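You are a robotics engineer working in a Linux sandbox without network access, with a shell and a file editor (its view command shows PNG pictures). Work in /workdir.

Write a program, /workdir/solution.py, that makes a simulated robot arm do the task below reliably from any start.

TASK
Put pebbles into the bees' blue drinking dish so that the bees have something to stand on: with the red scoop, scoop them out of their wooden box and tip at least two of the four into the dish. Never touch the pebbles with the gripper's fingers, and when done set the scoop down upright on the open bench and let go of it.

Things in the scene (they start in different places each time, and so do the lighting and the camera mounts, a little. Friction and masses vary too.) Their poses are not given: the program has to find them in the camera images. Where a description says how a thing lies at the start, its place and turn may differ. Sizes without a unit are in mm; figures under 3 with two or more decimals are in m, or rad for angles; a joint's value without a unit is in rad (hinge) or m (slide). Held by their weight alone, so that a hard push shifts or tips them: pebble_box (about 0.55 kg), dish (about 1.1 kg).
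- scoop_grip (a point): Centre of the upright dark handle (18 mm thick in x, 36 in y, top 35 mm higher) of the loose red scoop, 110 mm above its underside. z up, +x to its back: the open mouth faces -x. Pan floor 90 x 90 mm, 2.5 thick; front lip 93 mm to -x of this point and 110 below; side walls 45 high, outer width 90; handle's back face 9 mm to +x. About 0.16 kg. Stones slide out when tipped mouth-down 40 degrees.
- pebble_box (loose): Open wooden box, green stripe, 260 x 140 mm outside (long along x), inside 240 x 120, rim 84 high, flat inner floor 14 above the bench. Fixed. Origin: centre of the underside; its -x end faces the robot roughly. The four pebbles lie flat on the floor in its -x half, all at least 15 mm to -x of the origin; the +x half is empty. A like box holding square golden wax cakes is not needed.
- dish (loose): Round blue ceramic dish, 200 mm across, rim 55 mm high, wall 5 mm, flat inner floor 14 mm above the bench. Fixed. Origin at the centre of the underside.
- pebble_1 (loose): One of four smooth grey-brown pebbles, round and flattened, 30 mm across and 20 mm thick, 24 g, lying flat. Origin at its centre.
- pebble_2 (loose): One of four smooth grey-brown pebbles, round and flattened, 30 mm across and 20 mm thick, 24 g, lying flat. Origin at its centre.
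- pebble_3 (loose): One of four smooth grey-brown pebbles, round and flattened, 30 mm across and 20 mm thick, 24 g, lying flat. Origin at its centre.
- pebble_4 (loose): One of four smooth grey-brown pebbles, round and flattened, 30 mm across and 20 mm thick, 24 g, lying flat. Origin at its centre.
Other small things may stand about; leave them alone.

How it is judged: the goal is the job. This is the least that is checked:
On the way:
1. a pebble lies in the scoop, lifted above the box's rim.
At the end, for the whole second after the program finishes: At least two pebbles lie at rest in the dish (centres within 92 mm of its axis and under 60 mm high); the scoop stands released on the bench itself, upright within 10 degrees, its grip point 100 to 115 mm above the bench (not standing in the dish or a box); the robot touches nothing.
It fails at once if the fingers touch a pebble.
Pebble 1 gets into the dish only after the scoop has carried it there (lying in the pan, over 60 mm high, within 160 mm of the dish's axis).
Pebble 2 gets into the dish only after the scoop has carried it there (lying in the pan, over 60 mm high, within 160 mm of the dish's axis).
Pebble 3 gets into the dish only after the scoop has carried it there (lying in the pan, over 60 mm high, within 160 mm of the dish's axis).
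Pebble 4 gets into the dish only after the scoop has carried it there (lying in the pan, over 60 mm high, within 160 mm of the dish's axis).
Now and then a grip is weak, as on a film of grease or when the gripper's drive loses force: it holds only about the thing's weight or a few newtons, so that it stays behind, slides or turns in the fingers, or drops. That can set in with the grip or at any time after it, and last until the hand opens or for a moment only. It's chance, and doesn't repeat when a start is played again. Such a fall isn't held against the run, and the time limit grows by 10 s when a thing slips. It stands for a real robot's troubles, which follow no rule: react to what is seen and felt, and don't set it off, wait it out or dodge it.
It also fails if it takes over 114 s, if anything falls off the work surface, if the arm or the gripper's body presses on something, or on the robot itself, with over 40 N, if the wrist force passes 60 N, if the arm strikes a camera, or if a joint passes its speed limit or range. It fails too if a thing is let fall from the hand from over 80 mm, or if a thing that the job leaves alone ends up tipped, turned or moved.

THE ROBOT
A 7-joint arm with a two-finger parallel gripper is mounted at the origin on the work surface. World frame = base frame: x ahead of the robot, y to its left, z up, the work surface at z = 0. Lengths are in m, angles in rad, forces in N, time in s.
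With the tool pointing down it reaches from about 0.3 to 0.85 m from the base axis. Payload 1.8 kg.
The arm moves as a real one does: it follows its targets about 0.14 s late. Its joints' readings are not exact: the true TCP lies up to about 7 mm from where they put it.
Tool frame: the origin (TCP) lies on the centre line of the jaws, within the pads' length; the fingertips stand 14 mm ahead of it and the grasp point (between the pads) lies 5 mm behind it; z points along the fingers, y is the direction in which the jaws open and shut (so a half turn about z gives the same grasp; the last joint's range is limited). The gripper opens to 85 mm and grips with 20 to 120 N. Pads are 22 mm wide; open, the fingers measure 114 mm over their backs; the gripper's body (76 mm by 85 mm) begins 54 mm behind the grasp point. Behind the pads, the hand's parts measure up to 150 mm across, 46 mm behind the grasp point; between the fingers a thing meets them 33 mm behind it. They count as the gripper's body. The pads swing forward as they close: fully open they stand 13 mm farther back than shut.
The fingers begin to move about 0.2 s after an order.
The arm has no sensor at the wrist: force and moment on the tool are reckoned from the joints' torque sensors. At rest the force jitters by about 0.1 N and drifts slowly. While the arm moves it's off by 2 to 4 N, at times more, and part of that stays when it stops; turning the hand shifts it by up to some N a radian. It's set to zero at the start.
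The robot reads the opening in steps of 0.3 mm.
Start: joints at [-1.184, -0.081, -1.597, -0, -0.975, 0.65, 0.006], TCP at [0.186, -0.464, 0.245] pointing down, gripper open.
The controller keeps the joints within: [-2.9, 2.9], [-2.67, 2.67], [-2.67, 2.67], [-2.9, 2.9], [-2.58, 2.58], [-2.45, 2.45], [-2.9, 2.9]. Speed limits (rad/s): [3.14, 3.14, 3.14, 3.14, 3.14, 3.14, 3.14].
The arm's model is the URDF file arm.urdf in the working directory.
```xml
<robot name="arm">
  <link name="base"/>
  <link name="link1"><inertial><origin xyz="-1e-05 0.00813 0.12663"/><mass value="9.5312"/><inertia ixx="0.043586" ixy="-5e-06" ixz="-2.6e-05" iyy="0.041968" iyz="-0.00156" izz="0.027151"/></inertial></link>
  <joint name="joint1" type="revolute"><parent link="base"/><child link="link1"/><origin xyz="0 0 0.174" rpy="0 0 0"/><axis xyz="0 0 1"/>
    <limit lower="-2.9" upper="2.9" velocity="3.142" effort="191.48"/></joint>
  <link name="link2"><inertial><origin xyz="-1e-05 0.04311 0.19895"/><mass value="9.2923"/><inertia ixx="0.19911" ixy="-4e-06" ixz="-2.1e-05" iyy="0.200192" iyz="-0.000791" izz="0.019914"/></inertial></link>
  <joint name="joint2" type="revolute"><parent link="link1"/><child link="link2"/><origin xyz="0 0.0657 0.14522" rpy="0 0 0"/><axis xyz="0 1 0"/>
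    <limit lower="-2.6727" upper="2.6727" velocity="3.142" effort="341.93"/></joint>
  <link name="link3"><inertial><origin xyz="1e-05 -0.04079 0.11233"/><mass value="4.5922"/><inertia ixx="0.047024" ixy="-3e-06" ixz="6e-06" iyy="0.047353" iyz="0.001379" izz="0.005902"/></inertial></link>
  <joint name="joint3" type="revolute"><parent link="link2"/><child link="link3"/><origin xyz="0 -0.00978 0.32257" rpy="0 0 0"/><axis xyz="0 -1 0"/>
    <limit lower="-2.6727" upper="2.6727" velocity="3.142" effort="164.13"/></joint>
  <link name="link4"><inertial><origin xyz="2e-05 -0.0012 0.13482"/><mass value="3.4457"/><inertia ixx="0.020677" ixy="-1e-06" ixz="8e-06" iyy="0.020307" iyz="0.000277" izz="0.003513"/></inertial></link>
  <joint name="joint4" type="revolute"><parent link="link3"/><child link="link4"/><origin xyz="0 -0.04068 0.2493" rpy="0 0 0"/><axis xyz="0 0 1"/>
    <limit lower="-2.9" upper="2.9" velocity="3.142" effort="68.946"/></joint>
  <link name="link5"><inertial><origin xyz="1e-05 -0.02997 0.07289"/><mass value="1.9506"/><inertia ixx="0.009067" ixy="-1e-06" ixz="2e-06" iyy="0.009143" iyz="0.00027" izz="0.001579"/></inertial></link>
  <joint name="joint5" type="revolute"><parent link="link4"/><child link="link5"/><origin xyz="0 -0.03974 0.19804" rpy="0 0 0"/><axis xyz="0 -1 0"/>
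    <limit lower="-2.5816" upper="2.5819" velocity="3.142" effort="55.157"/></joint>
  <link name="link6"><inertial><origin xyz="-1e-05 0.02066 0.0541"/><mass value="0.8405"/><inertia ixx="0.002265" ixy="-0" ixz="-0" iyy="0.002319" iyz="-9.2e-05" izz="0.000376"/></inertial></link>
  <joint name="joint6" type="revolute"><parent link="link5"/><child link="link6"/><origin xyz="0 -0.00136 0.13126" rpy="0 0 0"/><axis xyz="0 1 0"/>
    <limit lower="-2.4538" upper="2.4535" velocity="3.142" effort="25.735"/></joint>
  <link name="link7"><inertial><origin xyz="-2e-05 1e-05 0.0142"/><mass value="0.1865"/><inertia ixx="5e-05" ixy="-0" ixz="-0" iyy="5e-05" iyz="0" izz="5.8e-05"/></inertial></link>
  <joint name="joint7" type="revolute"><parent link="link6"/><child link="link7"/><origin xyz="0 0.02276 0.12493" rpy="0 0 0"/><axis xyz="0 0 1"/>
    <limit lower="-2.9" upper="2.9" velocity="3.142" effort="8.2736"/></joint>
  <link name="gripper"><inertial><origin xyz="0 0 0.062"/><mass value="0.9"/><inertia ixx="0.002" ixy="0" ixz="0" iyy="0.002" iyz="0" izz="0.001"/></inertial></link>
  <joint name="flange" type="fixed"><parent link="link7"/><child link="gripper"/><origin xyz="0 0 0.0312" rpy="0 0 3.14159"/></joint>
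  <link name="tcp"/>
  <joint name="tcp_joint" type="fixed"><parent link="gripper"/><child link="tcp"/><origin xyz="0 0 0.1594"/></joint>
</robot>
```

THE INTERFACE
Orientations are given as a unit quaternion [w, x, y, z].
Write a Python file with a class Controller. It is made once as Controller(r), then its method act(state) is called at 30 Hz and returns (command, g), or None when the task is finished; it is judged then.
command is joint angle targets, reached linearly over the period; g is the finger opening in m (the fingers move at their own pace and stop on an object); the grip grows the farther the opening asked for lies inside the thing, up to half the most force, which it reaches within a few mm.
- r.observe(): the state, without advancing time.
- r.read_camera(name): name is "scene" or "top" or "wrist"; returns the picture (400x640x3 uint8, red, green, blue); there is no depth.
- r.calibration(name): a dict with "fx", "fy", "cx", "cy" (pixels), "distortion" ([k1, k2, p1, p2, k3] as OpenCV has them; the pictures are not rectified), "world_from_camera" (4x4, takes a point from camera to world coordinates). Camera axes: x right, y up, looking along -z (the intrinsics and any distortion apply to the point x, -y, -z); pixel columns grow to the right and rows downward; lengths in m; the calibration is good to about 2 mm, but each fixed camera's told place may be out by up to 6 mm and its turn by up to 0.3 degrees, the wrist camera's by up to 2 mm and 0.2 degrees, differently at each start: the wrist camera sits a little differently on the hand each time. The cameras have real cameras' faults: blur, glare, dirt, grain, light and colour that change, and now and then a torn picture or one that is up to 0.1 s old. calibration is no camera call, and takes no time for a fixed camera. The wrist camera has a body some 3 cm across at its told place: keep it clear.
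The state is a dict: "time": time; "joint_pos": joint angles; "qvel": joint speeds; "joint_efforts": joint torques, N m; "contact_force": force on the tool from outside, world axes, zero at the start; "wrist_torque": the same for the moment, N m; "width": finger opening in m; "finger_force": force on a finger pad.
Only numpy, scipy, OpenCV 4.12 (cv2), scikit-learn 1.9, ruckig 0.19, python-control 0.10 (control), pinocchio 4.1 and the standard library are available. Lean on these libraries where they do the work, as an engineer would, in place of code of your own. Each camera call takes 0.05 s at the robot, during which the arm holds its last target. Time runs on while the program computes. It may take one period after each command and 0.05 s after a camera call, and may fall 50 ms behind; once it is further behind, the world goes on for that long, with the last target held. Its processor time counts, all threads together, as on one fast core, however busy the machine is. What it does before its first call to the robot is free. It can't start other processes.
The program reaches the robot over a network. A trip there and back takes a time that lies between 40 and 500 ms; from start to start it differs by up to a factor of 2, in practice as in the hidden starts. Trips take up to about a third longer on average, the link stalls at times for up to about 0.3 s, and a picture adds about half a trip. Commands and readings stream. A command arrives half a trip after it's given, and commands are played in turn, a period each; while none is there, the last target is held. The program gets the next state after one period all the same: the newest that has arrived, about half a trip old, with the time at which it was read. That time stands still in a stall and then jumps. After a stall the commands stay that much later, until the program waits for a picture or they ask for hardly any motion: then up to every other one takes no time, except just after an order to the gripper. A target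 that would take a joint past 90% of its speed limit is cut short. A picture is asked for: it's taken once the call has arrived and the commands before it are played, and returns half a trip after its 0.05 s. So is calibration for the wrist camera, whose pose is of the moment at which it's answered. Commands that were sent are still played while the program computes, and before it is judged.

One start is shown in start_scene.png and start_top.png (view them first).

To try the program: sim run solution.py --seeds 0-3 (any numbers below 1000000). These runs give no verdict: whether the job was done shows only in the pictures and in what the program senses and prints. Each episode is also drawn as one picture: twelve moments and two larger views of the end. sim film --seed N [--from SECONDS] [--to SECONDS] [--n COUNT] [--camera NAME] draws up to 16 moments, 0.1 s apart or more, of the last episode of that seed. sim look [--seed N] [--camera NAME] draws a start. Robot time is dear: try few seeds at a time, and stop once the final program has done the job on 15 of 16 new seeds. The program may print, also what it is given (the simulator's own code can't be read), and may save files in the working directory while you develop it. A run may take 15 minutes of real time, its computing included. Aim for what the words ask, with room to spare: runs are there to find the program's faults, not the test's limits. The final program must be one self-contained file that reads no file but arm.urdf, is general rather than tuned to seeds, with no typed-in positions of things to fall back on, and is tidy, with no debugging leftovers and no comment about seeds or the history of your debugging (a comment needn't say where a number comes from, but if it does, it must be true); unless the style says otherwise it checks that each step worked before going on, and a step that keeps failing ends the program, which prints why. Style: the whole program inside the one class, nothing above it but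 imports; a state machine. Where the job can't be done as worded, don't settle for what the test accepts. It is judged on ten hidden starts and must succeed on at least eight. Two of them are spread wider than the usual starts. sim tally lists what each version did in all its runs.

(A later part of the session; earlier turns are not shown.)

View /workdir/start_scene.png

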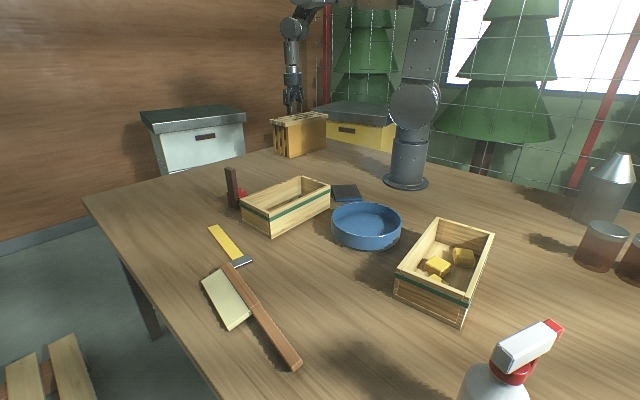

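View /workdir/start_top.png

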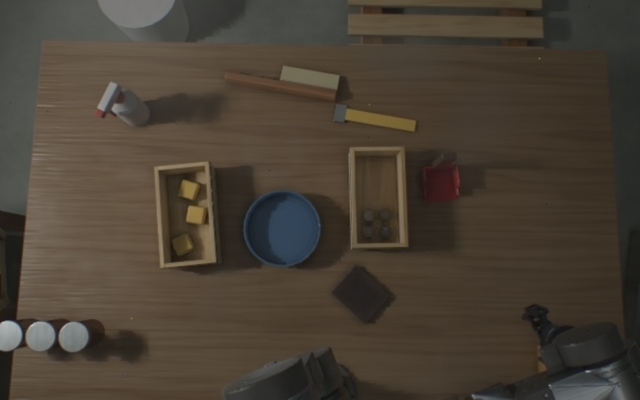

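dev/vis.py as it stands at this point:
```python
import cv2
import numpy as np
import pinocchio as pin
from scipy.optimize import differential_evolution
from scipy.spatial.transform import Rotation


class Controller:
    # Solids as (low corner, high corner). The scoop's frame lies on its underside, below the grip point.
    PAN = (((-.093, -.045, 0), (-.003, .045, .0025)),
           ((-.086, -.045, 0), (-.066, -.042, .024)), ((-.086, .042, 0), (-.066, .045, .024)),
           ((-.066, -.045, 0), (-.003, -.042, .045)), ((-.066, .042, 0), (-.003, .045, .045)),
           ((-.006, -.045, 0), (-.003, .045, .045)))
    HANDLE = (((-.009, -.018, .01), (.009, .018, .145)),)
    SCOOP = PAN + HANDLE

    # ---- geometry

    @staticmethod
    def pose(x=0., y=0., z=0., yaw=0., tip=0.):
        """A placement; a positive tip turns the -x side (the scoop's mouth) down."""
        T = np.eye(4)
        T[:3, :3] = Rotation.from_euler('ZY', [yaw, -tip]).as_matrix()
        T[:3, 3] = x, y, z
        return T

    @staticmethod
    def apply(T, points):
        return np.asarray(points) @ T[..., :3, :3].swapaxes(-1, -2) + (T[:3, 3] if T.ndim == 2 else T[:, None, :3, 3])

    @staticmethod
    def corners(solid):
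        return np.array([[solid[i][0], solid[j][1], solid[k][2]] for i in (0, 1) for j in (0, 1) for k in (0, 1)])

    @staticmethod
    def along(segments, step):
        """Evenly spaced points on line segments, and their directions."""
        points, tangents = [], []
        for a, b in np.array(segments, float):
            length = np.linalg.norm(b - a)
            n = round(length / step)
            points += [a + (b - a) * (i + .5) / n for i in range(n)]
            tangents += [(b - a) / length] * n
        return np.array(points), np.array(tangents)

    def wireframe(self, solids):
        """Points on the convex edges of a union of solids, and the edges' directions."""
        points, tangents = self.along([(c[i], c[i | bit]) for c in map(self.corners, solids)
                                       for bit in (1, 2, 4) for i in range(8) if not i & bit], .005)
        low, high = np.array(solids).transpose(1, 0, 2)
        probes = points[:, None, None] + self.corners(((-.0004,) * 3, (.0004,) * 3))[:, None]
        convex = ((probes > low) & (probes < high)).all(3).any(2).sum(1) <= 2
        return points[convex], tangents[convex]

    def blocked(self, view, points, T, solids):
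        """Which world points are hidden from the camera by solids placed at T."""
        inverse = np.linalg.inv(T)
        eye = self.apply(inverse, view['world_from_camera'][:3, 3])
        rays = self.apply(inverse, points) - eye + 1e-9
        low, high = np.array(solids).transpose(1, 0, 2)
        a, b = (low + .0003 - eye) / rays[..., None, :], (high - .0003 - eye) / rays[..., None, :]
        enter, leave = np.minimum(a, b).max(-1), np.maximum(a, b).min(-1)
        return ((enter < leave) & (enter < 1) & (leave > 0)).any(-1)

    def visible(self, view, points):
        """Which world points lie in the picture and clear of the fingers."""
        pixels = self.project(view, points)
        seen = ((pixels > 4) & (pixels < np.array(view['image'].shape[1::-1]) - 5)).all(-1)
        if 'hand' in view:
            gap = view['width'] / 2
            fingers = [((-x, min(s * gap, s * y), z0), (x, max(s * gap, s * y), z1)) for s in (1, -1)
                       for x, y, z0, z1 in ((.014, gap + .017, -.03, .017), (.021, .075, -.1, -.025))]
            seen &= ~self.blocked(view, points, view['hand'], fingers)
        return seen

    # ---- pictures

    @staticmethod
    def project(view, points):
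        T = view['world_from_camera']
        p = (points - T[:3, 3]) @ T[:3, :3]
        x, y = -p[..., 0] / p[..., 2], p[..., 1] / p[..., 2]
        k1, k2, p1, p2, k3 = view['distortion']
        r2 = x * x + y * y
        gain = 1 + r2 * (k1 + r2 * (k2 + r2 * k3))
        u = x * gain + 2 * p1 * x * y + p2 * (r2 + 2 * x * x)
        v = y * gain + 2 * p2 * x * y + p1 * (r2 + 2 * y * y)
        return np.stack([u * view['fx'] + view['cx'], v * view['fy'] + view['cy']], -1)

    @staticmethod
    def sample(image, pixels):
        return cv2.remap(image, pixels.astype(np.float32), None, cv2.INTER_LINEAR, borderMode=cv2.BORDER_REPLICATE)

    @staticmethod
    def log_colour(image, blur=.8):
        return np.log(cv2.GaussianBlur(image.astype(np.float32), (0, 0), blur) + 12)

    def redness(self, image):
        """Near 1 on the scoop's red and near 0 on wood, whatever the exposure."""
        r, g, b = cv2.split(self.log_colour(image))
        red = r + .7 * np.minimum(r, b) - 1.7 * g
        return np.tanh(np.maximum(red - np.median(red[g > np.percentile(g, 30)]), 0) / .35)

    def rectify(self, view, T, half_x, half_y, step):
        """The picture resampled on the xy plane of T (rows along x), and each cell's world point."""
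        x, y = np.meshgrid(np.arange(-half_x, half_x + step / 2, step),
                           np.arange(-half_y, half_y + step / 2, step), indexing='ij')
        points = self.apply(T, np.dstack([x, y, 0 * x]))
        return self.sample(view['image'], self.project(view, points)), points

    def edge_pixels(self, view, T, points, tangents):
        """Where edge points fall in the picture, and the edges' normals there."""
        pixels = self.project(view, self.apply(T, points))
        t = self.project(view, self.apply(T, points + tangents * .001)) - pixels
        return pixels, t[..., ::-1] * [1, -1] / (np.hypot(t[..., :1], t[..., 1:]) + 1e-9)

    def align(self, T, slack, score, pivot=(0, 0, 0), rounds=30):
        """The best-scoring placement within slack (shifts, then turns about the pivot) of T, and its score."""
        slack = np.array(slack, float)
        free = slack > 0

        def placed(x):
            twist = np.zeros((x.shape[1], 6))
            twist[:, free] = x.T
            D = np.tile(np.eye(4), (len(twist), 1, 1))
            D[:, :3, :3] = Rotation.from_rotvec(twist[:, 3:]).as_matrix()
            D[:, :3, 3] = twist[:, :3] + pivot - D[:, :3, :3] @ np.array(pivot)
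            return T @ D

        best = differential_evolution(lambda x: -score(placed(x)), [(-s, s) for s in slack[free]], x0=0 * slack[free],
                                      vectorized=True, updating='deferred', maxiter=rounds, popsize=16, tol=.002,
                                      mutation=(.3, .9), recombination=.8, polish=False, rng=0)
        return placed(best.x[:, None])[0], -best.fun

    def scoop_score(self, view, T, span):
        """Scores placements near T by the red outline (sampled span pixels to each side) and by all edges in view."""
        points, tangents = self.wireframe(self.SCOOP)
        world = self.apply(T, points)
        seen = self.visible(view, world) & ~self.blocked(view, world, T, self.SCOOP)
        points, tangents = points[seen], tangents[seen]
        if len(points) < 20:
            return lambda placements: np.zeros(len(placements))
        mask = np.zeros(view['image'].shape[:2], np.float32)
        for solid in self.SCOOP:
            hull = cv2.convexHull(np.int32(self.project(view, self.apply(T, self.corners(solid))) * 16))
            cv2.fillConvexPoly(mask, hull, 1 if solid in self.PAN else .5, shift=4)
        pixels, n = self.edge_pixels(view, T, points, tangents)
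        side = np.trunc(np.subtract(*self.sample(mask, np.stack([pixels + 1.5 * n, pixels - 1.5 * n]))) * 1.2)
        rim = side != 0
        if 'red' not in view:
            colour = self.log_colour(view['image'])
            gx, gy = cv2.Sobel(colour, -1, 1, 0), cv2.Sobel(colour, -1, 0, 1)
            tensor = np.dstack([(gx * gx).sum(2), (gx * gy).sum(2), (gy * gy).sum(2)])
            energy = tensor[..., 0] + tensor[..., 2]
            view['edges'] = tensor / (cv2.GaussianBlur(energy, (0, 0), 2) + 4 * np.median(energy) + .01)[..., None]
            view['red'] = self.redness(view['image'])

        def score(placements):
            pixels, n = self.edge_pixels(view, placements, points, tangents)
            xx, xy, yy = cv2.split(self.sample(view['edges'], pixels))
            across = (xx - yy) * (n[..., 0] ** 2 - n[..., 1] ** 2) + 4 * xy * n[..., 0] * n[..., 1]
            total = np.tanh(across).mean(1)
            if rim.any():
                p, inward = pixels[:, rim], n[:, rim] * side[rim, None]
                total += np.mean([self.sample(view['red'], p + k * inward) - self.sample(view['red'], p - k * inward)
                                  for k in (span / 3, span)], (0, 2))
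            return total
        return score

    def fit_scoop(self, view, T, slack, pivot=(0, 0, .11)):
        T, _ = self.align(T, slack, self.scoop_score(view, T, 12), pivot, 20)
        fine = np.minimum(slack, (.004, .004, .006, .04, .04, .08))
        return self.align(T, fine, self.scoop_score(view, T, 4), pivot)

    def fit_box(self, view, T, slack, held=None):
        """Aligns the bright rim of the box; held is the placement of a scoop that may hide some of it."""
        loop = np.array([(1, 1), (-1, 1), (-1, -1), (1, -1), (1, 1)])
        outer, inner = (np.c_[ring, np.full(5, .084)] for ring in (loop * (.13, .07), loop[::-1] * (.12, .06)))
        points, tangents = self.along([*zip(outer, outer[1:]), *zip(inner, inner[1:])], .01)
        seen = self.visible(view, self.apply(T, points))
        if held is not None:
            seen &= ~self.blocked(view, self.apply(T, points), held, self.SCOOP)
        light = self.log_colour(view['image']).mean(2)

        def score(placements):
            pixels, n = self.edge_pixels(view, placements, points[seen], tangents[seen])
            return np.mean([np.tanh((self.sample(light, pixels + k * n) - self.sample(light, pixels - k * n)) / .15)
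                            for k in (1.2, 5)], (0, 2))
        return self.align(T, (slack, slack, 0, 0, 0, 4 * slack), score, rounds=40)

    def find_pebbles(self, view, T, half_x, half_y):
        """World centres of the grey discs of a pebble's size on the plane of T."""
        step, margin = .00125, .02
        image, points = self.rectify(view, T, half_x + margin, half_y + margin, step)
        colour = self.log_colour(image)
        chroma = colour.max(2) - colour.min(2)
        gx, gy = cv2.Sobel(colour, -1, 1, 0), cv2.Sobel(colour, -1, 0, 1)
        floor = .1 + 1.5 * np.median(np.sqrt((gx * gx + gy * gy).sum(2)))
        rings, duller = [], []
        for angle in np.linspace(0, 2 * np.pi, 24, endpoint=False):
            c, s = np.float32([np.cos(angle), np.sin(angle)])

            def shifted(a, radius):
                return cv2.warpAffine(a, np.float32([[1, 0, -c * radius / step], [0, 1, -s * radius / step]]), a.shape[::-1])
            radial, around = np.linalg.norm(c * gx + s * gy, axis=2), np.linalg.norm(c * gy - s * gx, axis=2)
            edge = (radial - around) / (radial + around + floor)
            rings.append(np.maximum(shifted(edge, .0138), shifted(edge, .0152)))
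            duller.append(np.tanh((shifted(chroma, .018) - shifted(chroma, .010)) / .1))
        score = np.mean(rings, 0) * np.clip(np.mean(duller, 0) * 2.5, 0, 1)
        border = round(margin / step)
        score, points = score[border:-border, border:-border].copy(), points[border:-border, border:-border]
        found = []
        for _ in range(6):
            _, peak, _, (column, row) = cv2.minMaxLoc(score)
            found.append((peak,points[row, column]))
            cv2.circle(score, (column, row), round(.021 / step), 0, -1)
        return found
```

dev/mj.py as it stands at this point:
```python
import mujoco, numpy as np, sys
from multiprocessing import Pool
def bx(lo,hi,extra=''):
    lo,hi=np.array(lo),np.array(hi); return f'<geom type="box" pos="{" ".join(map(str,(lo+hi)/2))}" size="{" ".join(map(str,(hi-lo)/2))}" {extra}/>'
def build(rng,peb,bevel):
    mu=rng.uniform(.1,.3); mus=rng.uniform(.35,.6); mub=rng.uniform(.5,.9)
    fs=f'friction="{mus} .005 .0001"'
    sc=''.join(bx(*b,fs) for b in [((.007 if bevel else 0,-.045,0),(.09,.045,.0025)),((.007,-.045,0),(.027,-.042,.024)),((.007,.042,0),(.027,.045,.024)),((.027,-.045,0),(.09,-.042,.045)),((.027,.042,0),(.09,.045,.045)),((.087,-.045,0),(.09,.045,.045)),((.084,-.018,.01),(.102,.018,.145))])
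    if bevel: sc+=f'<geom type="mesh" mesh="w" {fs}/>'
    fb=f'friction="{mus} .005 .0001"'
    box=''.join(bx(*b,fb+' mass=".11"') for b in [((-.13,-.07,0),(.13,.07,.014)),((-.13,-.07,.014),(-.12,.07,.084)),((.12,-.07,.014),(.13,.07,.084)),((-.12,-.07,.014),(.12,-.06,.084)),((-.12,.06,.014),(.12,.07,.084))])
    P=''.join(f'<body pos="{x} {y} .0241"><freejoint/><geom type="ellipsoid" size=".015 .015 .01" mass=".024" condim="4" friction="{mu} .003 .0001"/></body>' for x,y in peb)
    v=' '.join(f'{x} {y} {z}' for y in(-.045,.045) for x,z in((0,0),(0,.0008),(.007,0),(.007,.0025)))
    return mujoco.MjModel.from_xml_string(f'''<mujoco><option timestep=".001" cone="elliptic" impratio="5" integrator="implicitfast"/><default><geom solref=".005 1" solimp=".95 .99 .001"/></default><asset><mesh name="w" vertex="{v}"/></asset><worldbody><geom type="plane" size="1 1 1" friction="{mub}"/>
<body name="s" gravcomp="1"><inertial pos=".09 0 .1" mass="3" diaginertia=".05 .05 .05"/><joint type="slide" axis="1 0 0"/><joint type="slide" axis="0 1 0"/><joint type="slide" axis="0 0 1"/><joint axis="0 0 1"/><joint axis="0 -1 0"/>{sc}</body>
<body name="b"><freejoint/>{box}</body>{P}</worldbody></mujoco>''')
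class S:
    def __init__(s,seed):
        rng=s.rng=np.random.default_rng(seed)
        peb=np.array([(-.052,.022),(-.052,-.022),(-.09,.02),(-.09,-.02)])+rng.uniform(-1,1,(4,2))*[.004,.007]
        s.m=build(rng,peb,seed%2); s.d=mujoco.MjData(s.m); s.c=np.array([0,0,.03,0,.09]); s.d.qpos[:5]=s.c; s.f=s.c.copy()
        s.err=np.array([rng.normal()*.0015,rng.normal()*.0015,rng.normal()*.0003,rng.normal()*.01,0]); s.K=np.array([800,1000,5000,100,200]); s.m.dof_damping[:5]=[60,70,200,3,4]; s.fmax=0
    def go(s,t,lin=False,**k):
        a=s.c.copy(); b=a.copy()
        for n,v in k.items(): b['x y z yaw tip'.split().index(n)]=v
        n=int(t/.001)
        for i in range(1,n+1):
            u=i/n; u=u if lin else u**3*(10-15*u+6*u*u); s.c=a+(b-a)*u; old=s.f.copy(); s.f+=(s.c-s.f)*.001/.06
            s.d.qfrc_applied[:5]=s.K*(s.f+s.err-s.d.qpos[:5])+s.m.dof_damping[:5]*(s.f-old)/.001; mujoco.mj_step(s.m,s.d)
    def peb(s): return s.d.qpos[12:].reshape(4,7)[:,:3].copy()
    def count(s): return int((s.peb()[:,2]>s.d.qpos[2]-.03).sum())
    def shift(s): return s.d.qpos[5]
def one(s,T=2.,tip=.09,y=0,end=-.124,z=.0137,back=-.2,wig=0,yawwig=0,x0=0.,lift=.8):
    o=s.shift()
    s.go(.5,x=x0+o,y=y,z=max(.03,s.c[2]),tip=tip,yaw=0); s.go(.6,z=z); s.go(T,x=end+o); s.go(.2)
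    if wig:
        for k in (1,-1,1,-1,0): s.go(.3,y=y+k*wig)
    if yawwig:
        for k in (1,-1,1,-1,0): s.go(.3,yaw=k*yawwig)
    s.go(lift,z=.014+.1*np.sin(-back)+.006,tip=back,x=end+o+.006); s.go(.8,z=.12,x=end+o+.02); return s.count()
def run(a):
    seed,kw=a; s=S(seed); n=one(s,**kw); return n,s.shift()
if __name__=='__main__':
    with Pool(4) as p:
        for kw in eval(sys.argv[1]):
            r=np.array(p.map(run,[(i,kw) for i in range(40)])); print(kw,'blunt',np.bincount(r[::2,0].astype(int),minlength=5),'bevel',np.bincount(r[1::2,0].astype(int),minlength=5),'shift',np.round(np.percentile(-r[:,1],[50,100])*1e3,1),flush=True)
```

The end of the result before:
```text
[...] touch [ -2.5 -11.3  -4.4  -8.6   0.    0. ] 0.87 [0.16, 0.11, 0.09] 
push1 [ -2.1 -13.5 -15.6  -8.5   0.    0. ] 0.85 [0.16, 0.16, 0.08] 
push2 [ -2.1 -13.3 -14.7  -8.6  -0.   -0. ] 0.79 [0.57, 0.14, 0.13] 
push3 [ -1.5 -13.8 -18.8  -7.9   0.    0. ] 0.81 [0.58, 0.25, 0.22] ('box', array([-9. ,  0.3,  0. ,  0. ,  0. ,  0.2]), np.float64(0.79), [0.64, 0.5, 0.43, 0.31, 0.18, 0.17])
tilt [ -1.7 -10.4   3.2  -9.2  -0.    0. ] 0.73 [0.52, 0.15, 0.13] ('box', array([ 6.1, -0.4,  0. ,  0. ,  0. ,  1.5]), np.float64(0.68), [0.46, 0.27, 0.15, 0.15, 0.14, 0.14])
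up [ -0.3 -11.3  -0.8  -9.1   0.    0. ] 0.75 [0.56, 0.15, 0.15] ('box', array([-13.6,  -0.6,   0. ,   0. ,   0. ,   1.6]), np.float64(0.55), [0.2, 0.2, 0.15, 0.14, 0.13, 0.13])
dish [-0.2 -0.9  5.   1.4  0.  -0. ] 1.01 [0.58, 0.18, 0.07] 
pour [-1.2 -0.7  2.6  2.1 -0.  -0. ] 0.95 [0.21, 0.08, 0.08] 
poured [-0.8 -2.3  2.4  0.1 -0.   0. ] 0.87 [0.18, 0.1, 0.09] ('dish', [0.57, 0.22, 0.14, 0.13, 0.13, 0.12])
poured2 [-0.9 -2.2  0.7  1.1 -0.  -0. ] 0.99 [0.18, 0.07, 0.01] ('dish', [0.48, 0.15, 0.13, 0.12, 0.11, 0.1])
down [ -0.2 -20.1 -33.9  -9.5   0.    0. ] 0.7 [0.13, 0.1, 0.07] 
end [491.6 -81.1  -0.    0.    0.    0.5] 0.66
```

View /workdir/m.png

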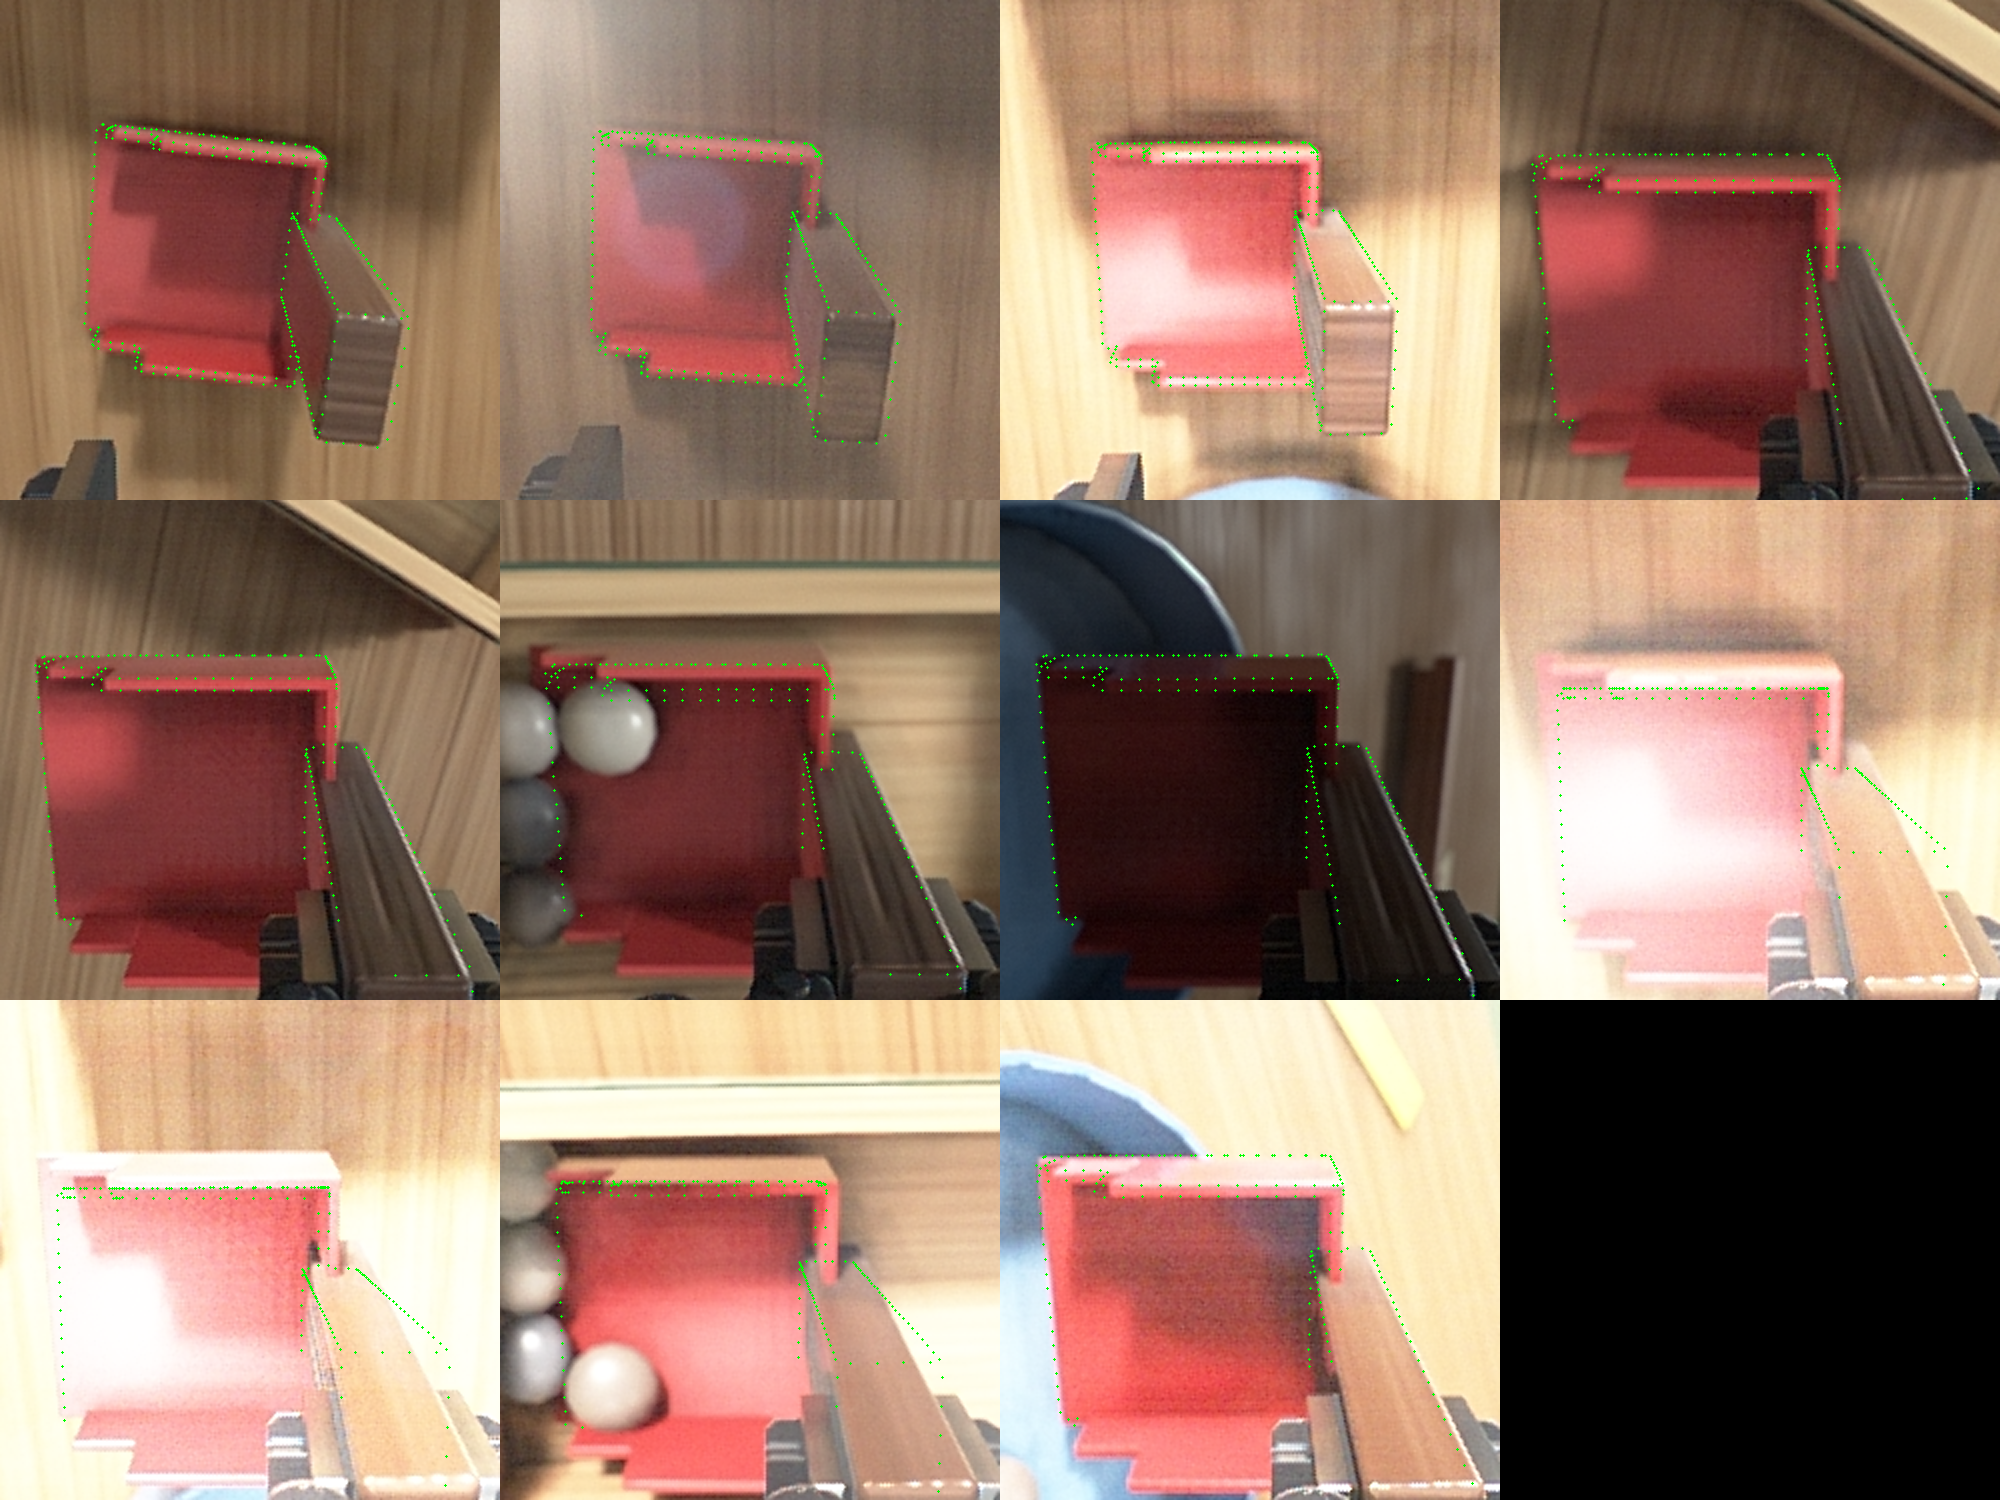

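```bash
cd /workdir; sed -i 's/((.014, gap + .017, -.03, .017), (.021, .075, -.1, -.025))/((.012, gap + .013, -.03, .016), (.014, .07, -.1, -.031))/' dev/vis.py; python dev/t3.py | cut -c1-60 | tail -44
sed -i 's/condim="4"/condim="3"/; s/mu=rng.uniform(.1,.3)/mu=rng.uniform(.2,.6)/; s/mub=rng.uniform(.5,.9)/mub=rng.uniform(.4,.7)/; s/\[.004,.007\]/[.004,.005]/' dev/mj.py; time python dev/mj.py "[dict(T=3,end=-.116),dict(T=2.5),dict(T=1.2),dict(T=.7),dict(T=.5),dict(T=1,tip=.03),dict(T=2,tip=.03,wig=.01),dict(T=2,tip=.03,y=.014),dict(T=.7,tip=.03,y=.014)]"
```

```text
box22 [517.3 322.9   0.    0.   -0.   -7.9] 0.79 0.06 [0.53,
dish [0.16, 0.15, 0.1, 0.09, 0.08, 0.08]
('box', array([-0.6, -0.1,  0. ,  0. ,  0. ,  0.1]), np.floa
scoop1 [ 540.8 -275.2    0.     0.     0.    14.1] 1.07
scoop2 [ 540.2 -274.5    0.     0.     0.    14. ] 1.11
open [ 539.8 -275.4    0.     0.     0.    13.8] 0.95
closed [-2.4 -2.1  2.   0.3 -0.   0. ] 0.98 [0.15, 0.09, 0.0
lift1 [-2.3 -1.5  3.2  0.6 -0.  -0. ] 1.07 [0.13, 0.08, 0.04
lift2 [-2.4 -2.6  1.3 -0.   0.  -0. ] 1.21 [0.14, 0.13, 0.08
over [-2.2 -2.6  1.4  0.2  0.  -0. ] 1.13 [0.11, 0.09, 0.04]
low [-2.4 -2.1  2.3  0.2  0.   0. ] 0.97 [0.13, 0.09, 0.07] 
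touch [-3.1 -2.1  2.9 -0.2  0.  -0. ] 0.95 [0.15, 0.08, 0.05
push1 [ -1.5 -11.   -6.6  -8.4   0.   -0. ] 0.81 [0.19, 0.13
push2 [-1.9 -6.5 -4.4 -0.1 -0.   0. ] 0.82 [0.66, 0.15, 0.13
push3 [-1.5 -7.2 -5.9 -0.1  0.  -0. ] 0.86 [0.64, 0.33, 0.32
tilt [-2.2 -3.3  4.6  1.6  0.  -0. ] 0.91 [0.67, 0.2, 0.1] (
up [-2.2 -3.2 -0.2  1.9 -0.  -0. ] 1.19 [0.69, 0.14, 0.1] ('
dish [-2.4 -2.6  2.  -0.1  0.  -0. ] 1.22 [0.67, 0.14, 0.08]
pour [-2.7 -2.6  1.1 -0.1  0.   0. ] 1.13 [0.23, 0.16, 0.14]
poured [-3.1 -2.4  1.7 -0.2  0.  -0. ] 1.02 [0.2, 0.13, 0.11
poured2 [-2.6 -2.9  1.1 -0.4  0.  -0. ] 1.25 [0.15, 0.09, 0.
down [-2.3 -1.8  3.2  0.5  0.  -0. ] 0.98 [0.15, 0.08, 0.07]
end [ 538.3 -277.9    0.     0.     0.    13.6] 1.03
('box', array([0.3, 0.3, 0. , 0. , 0. , 0.2]), np.float64(0.
scoop1 [493.4 -81.8   0.    0.   -0.   -0.1] 0.82
scoop2 [492.5 -81.5   0.    0.    0.    0. ] 1.06
open [492.9 -82.    0.    0.   -0.   -0.2] 0.62
closed [ -1.4 -17.4 -18.4  -9.5   0.    0. ] 0.64 [0.14, 0.1
lift1 [ -1.4 -17.3 -18.2  -9.5   0.    0. ] 0.57 [0.19, 0.11
lift2 [  0.3 -19.2 -28.6  -9.4   0.    0. ] 0.75 [0.17, 0.13
over [-0.5 -1.3  1.9  2.  -0.  -0. ] 0.8 [0.13, 0.12, 0.12] 
low [-0.2 -8.7 -0.7 -2.  -0.  -0. ] 0.67 [0.15, 0.11, 0.07] 
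touch [ -2.7 -11.8  -7.6  -8.7   0.   -0. ] 0.75 [0.16, 0.12
push1 [ -0.  -12.6  -8.3  -9.5   0.    0. ] 0.81 [0.17, 0.16
push2 [  0.3 -12.4  -8.1  -9.4  -0.   -0. ] 0.77 [0.56, 0.14
push3 [  0.5 -12.3  -8.4  -9.    0.    0. ] 0.79 [0.59, 0.29
tilt [ -1.8 -12.3  -9.   -8.9  -0.    0. ] 0.64 [0.53, 0.16,
up [ -1.  -14.  -17.2  -8.9   0.    0. ] 0.69 [0.58, 0.16, 0
dish [-0.6 -1.5  3.6  1.   0.  -0. ] 0.94 [0.58, 0.18, 0.08]
pour [-1.2 -1.5  3.8  1.5 -0.  -0. ] 0.91 [0.23, 0.08, 0.07]
poured [-0.6 -2.   2.8  0.6  0.   0. ] 0.86 [0.18, 0.1, 0.09
poured2 [-0.9 -2.2  0.6  1.2 -0.  -0. ] 0.94 [0.18, 0.07, 0.
down [ -1.6 -17.3 -18.3  -9.4   0.    0. ] 0.62 [0.14, 0.1, 
end [491.6 -81.1  -0.    0.    0.    0.5] 0.66
{'T': 3, 'end': -0.116} blunt [ 1  3  3  1 12] bevel [0 1 8 2 9] shift [ 0.2 13. ]
{'T': 2.5} blunt [ 0  1  5  1 13] bevel [ 0  0  4  3 13] shift [ 2.7 20.9]
{'T': 1.2} blunt [ 0  0  3  0 17] bevel [ 0  0  2  1 17] shift [ 2.9 15.6]
{'T': 0.7} blunt [ 0  0  0  0 20] bevel [ 0  0  0  0 20] shift [3.4 9.1]
{'T': 0.5} blunt [ 0  0  0  1 19] bevel [ 0  0  0  3 17] shift [6.3 9.9]
{'T': 1, 'tip': 0.03} blunt [ 0  2  1  1 16] bevel [ 0  0  1  0 19] shift [ 2.7 20.1]
{'T': 2, 'tip': 0.03, 'wig': 0.01} blunt [ 0  0  2  2 16] bevel [ 0  0  1  4 15] shift [ 4.3 20. ]
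{'T': 2, 'tip': 0.03, 'y': 0.014} blunt [2 3 4 2 9] bevel [ 0  3  5  2 10] shift [10.  33.9]
{'T': 0.7, 'tip': 0.03, 'y': 0.014} blunt [ 0  0  2  7 11] bevel [ 0  1  2  5 12] shift [ 5.5 22.6]

real	0m59.874s
user	3m29.323s
sys	0m0.167s
```

```bash
cd /workdir; python - <<'E'
s=open('dev/vis.py').read()
s=s.replace("""        points, tangents = points[seen], tangents[seen]
        if len(points) < 20:""","""        seen = np.flatnonzero(seen)
        seen = seen[np.unique(np.round(self.project(view, world[seen]) / 3), axis=0, return_index=True)[1]]
        points, tangents = points[seen], tangents[seen]
        if len(points) < 20:""")
s=s.replace("""        rim = side != 0
""","""        # A side wall seen from outside at a grazing angle mirrors the bench and does not look red.
        eye = self.apply(np.linalg.inv(T), view['world_from_camera'][:3, 3])
        mirror = (.045 < abs(eye[1]) < .15) & (points[:, 1] * np.sign(eye[1]) > .044)
        rim = (side != 0) & ~mirror
""")
s=s.replace("total = np.tanh(across).mean(1)","total = 2 * np.tanh(across).mean(1)")
s=s.replace("(-.009, -.018, .01)","(-.009, -.018, .02)")
open('dev/vis.py','w').write(s)
E
python dev/t3.py | cut -c1-60
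```

View /workdir/m.png

```text
scoop30 [ 514.6 -388.6    0.     0.    -0.    -6.2] 1.72 0.3
    [ 514.9 -389.3   -2.5    0.    -0.    -6.3] 1.75
scoop20 [ 513.9 -388.3    0.     0.    -0.    -6.1] 1.67 0.3
    [ 514.  -388.6   -1.1    0.    -0.    -6. ] 1.69
box30 [ 487.3 -156.8    0.     0.    -0.   -13.1] 0.86 0.09 
box22 [ 486.4 -157.     0.     0.    -0.   -13.1] 0.89 0.09 
dish [0.2, 0.16, 0.16, 0.15, 0.13, 0.13]
scoop30 [ 506.7 -374.1    0.     0.    -0.    -4.5] 1.43 0.3
    [ 506.8 -374.2   -0.5    0.    -0.    -4.3] 1.45
scoop20 [ 505.8 -373.1    0.     0.    -0.    -3.7] 1.49 0.2
    [ 505.5 -373.5   -2.3    0.    -0.    -4.3] 1.51
box30 [ 540.  -131.2    0.     0.    -0.   -13.9] 0.68 0.09 
box22 [ 539.8 -132.2    0.     0.    -0.   -14.1] 0.74 0.06 
dish [0.17, 0.16, 0.15, 0.14, 0.14, 0.13]
scoop30 [493.6 -81.3   0.    0.    0.    0.2] 1.53 0.25
    [493.6 -81.3   0.6   0.    0.    0.2] 1.49
scoop20 [492.8 -81.9   0.    0.    0.    0.5] 1.36 0.33
    [493.  -82.8  -3.1   0.    0.    0.5] 1.35
box30 [517.7 323.7   0.    0.   -0.   -7.9] 0.87 0.11 [0.53,
box22 [517.3 322.9   0.    0.   -0.   -7.9] 0.79 0.1 [0.53, 
dish [0.16, 0.15, 0.1, 0.09, 0.08, 0.08]
('box', array([-0.6, -0.1,  0. ,  0. ,  0. ,  0.1]), np.floa
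scoop1 [ 540.9 -275.2    0.     0.     0.    14.1] 1.66
scoop2 [ 540.2 -274.4    0.     0.     0.    14.1] 1.76
open [ 539.5 -275.3    0.     0.     0.    14.4] 1.64
closed [-2.4 -2.1  2.1  0.3 -0.  -0. ] 1.64 [0.15, 0.09, 0.0
lift1 [-2.5 -1.9  2.6  0.2 -0.   0. ] 1.72 [0.13, 0.08, 0.05
lift2 [-2.5 -3.   0.7 -0.3 -0.  -0. ] 1.82 [0.14, 0.13, 0.08
over [-2.4 -2.8  1.   0.   0.  -0. ] 1.83 [0.1, 0.09, 0.04] 
low [-2.4 -2.1  2.   0.3  0.  -0. ] 1.77 [0.12, 0.09, 0.07] 
touch [-3.2 -2.   2.9 -0.1  0.  -0. ] 1.81 [0.15, 0.08, 0.05
push1 [-2.5 -2.   1.8  0.4  0.   0. ] 1.49 [0.39, 0.25, 0.11
push2 [-2.3 -4.  -0.4  1.4 -0.  -0. ] 1.36 [0.67, 0.18, 0.13
push3 [-1.8 -6.7 -5.2 -0.1  0.  -0. ] 1.4 [0.65, 0.36, 0.32]
tilt [-3.1 -2.5  2.2 -0.2  0.   0. ] 1.52 [0.69, 0.2, 0.11] 
up [-2.6 -2.9  0.9 -0.3 -0.  -0. ] 1.83 [0.68, 0.14, 0.09] (
dish [-2.5 -2.5  1.9 -0.1  0.  -0. ] 1.8 [0.67, 0.14, 0.08] 
pour [-2.7 -2.7  0.9 -0.1  0.   0. ] 1.79 [0.22, 0.15, 0.13]
poured [-3.2 -2.5  1.7 -0.2  0.  -0. ] 1.69 [0.2, 0.12, 0.11
poured2 [-2.6 -2.9  1.  -0.4  0.  -0. ] 1.89 [0.15, 0.09, 0.
down [-2.6 -2.2  2.1  0.2  0.  -0. ] 1.65 [0.15, 0.08, 0.07]
end [ 537.1 -276.9    0.     0.     0.    15. ] 1.72
('box', array([0.3, 0.3, 0. , 0. , 0. , 0.2]), np.float64(0.
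scoop1 [493.3 -82.    0.    0.   -0.   -0.2] 1.45
scoop2 [492.4 -81.6   0.    0.    0.    0. ] 1.73
open [492.1 -82.3   0.    0.    0.    1.6] 1.13
closed [ 0.1 -7.2 -8.5  0.3  0.   0. ] 0.98 [0.13, 0.12, 0.0
lift1 [-0.9 -1.6  0.7  1.5 -0.   0. ] 1.19 [0.17, 0.12, 0.06
lift2 [  0.4 -19.2 -27.3  -9.7   0.   -0. ] 0.88 [0.18, 0.13
over [-0.7 -2.2  0.6  1.2 -0.  -0. ] 1.64 [0.14, 0.12, 0.12]
low [-0.5 -1.4  1.9  2.  -0.   0. ] 1.54 [0.15, 0.1, 0.05] 
touch [-1.1 -2.1  1.8  1.   0.   0. ] 1.58 [0.15, 0.11, 0.07
push1 [-1.  -2.   2.   1.2  0.   0. ] 1.33 [0.24, 0.24, 0.16
push2 [-1.  -2.   1.8  1.2 -0.  -0. ] 1.28 [0.52, 0.13, 0.12
push3 [ -1.5 -14.1 -18.6  -8.    0.   -0. ] 0.98 [0.58, 0.25
tilt [-1.  -1.8  1.4  1.2 -0.  -0. ] 1.49 [0.5, 0.16, 0.13] 
up [-0.9 -2.1  0.5  1.1  0.   0. ] 1.45 [0.56, 0.15, 0.14] (
dish [-0.7 -1.7  3.4  1.  -0.  -0. ] 1.52 [0.58, 0.18, 0.08]
pour [-1.2 -1.6  3.7  1.5 -0.  -0. ] 1.7 [0.22, 0.08, 0.08] 
poured [-0.9 -2.8  1.7 -0.3 -0.  -0. ] 1.62 [0.19, 0.11, 0.0
poured2 [-0.9 -2.2  0.5  1.1 -0.  -0. ] 1.52 [0.18, 0.07, 0.
down [-1.1 -2.   0.6  0.3  0.  -0. ] 0.99 [0.14, 0.1, 0.09] 
end [491.5 -81.8   0.    0.    0.    0.2] 1.29
```

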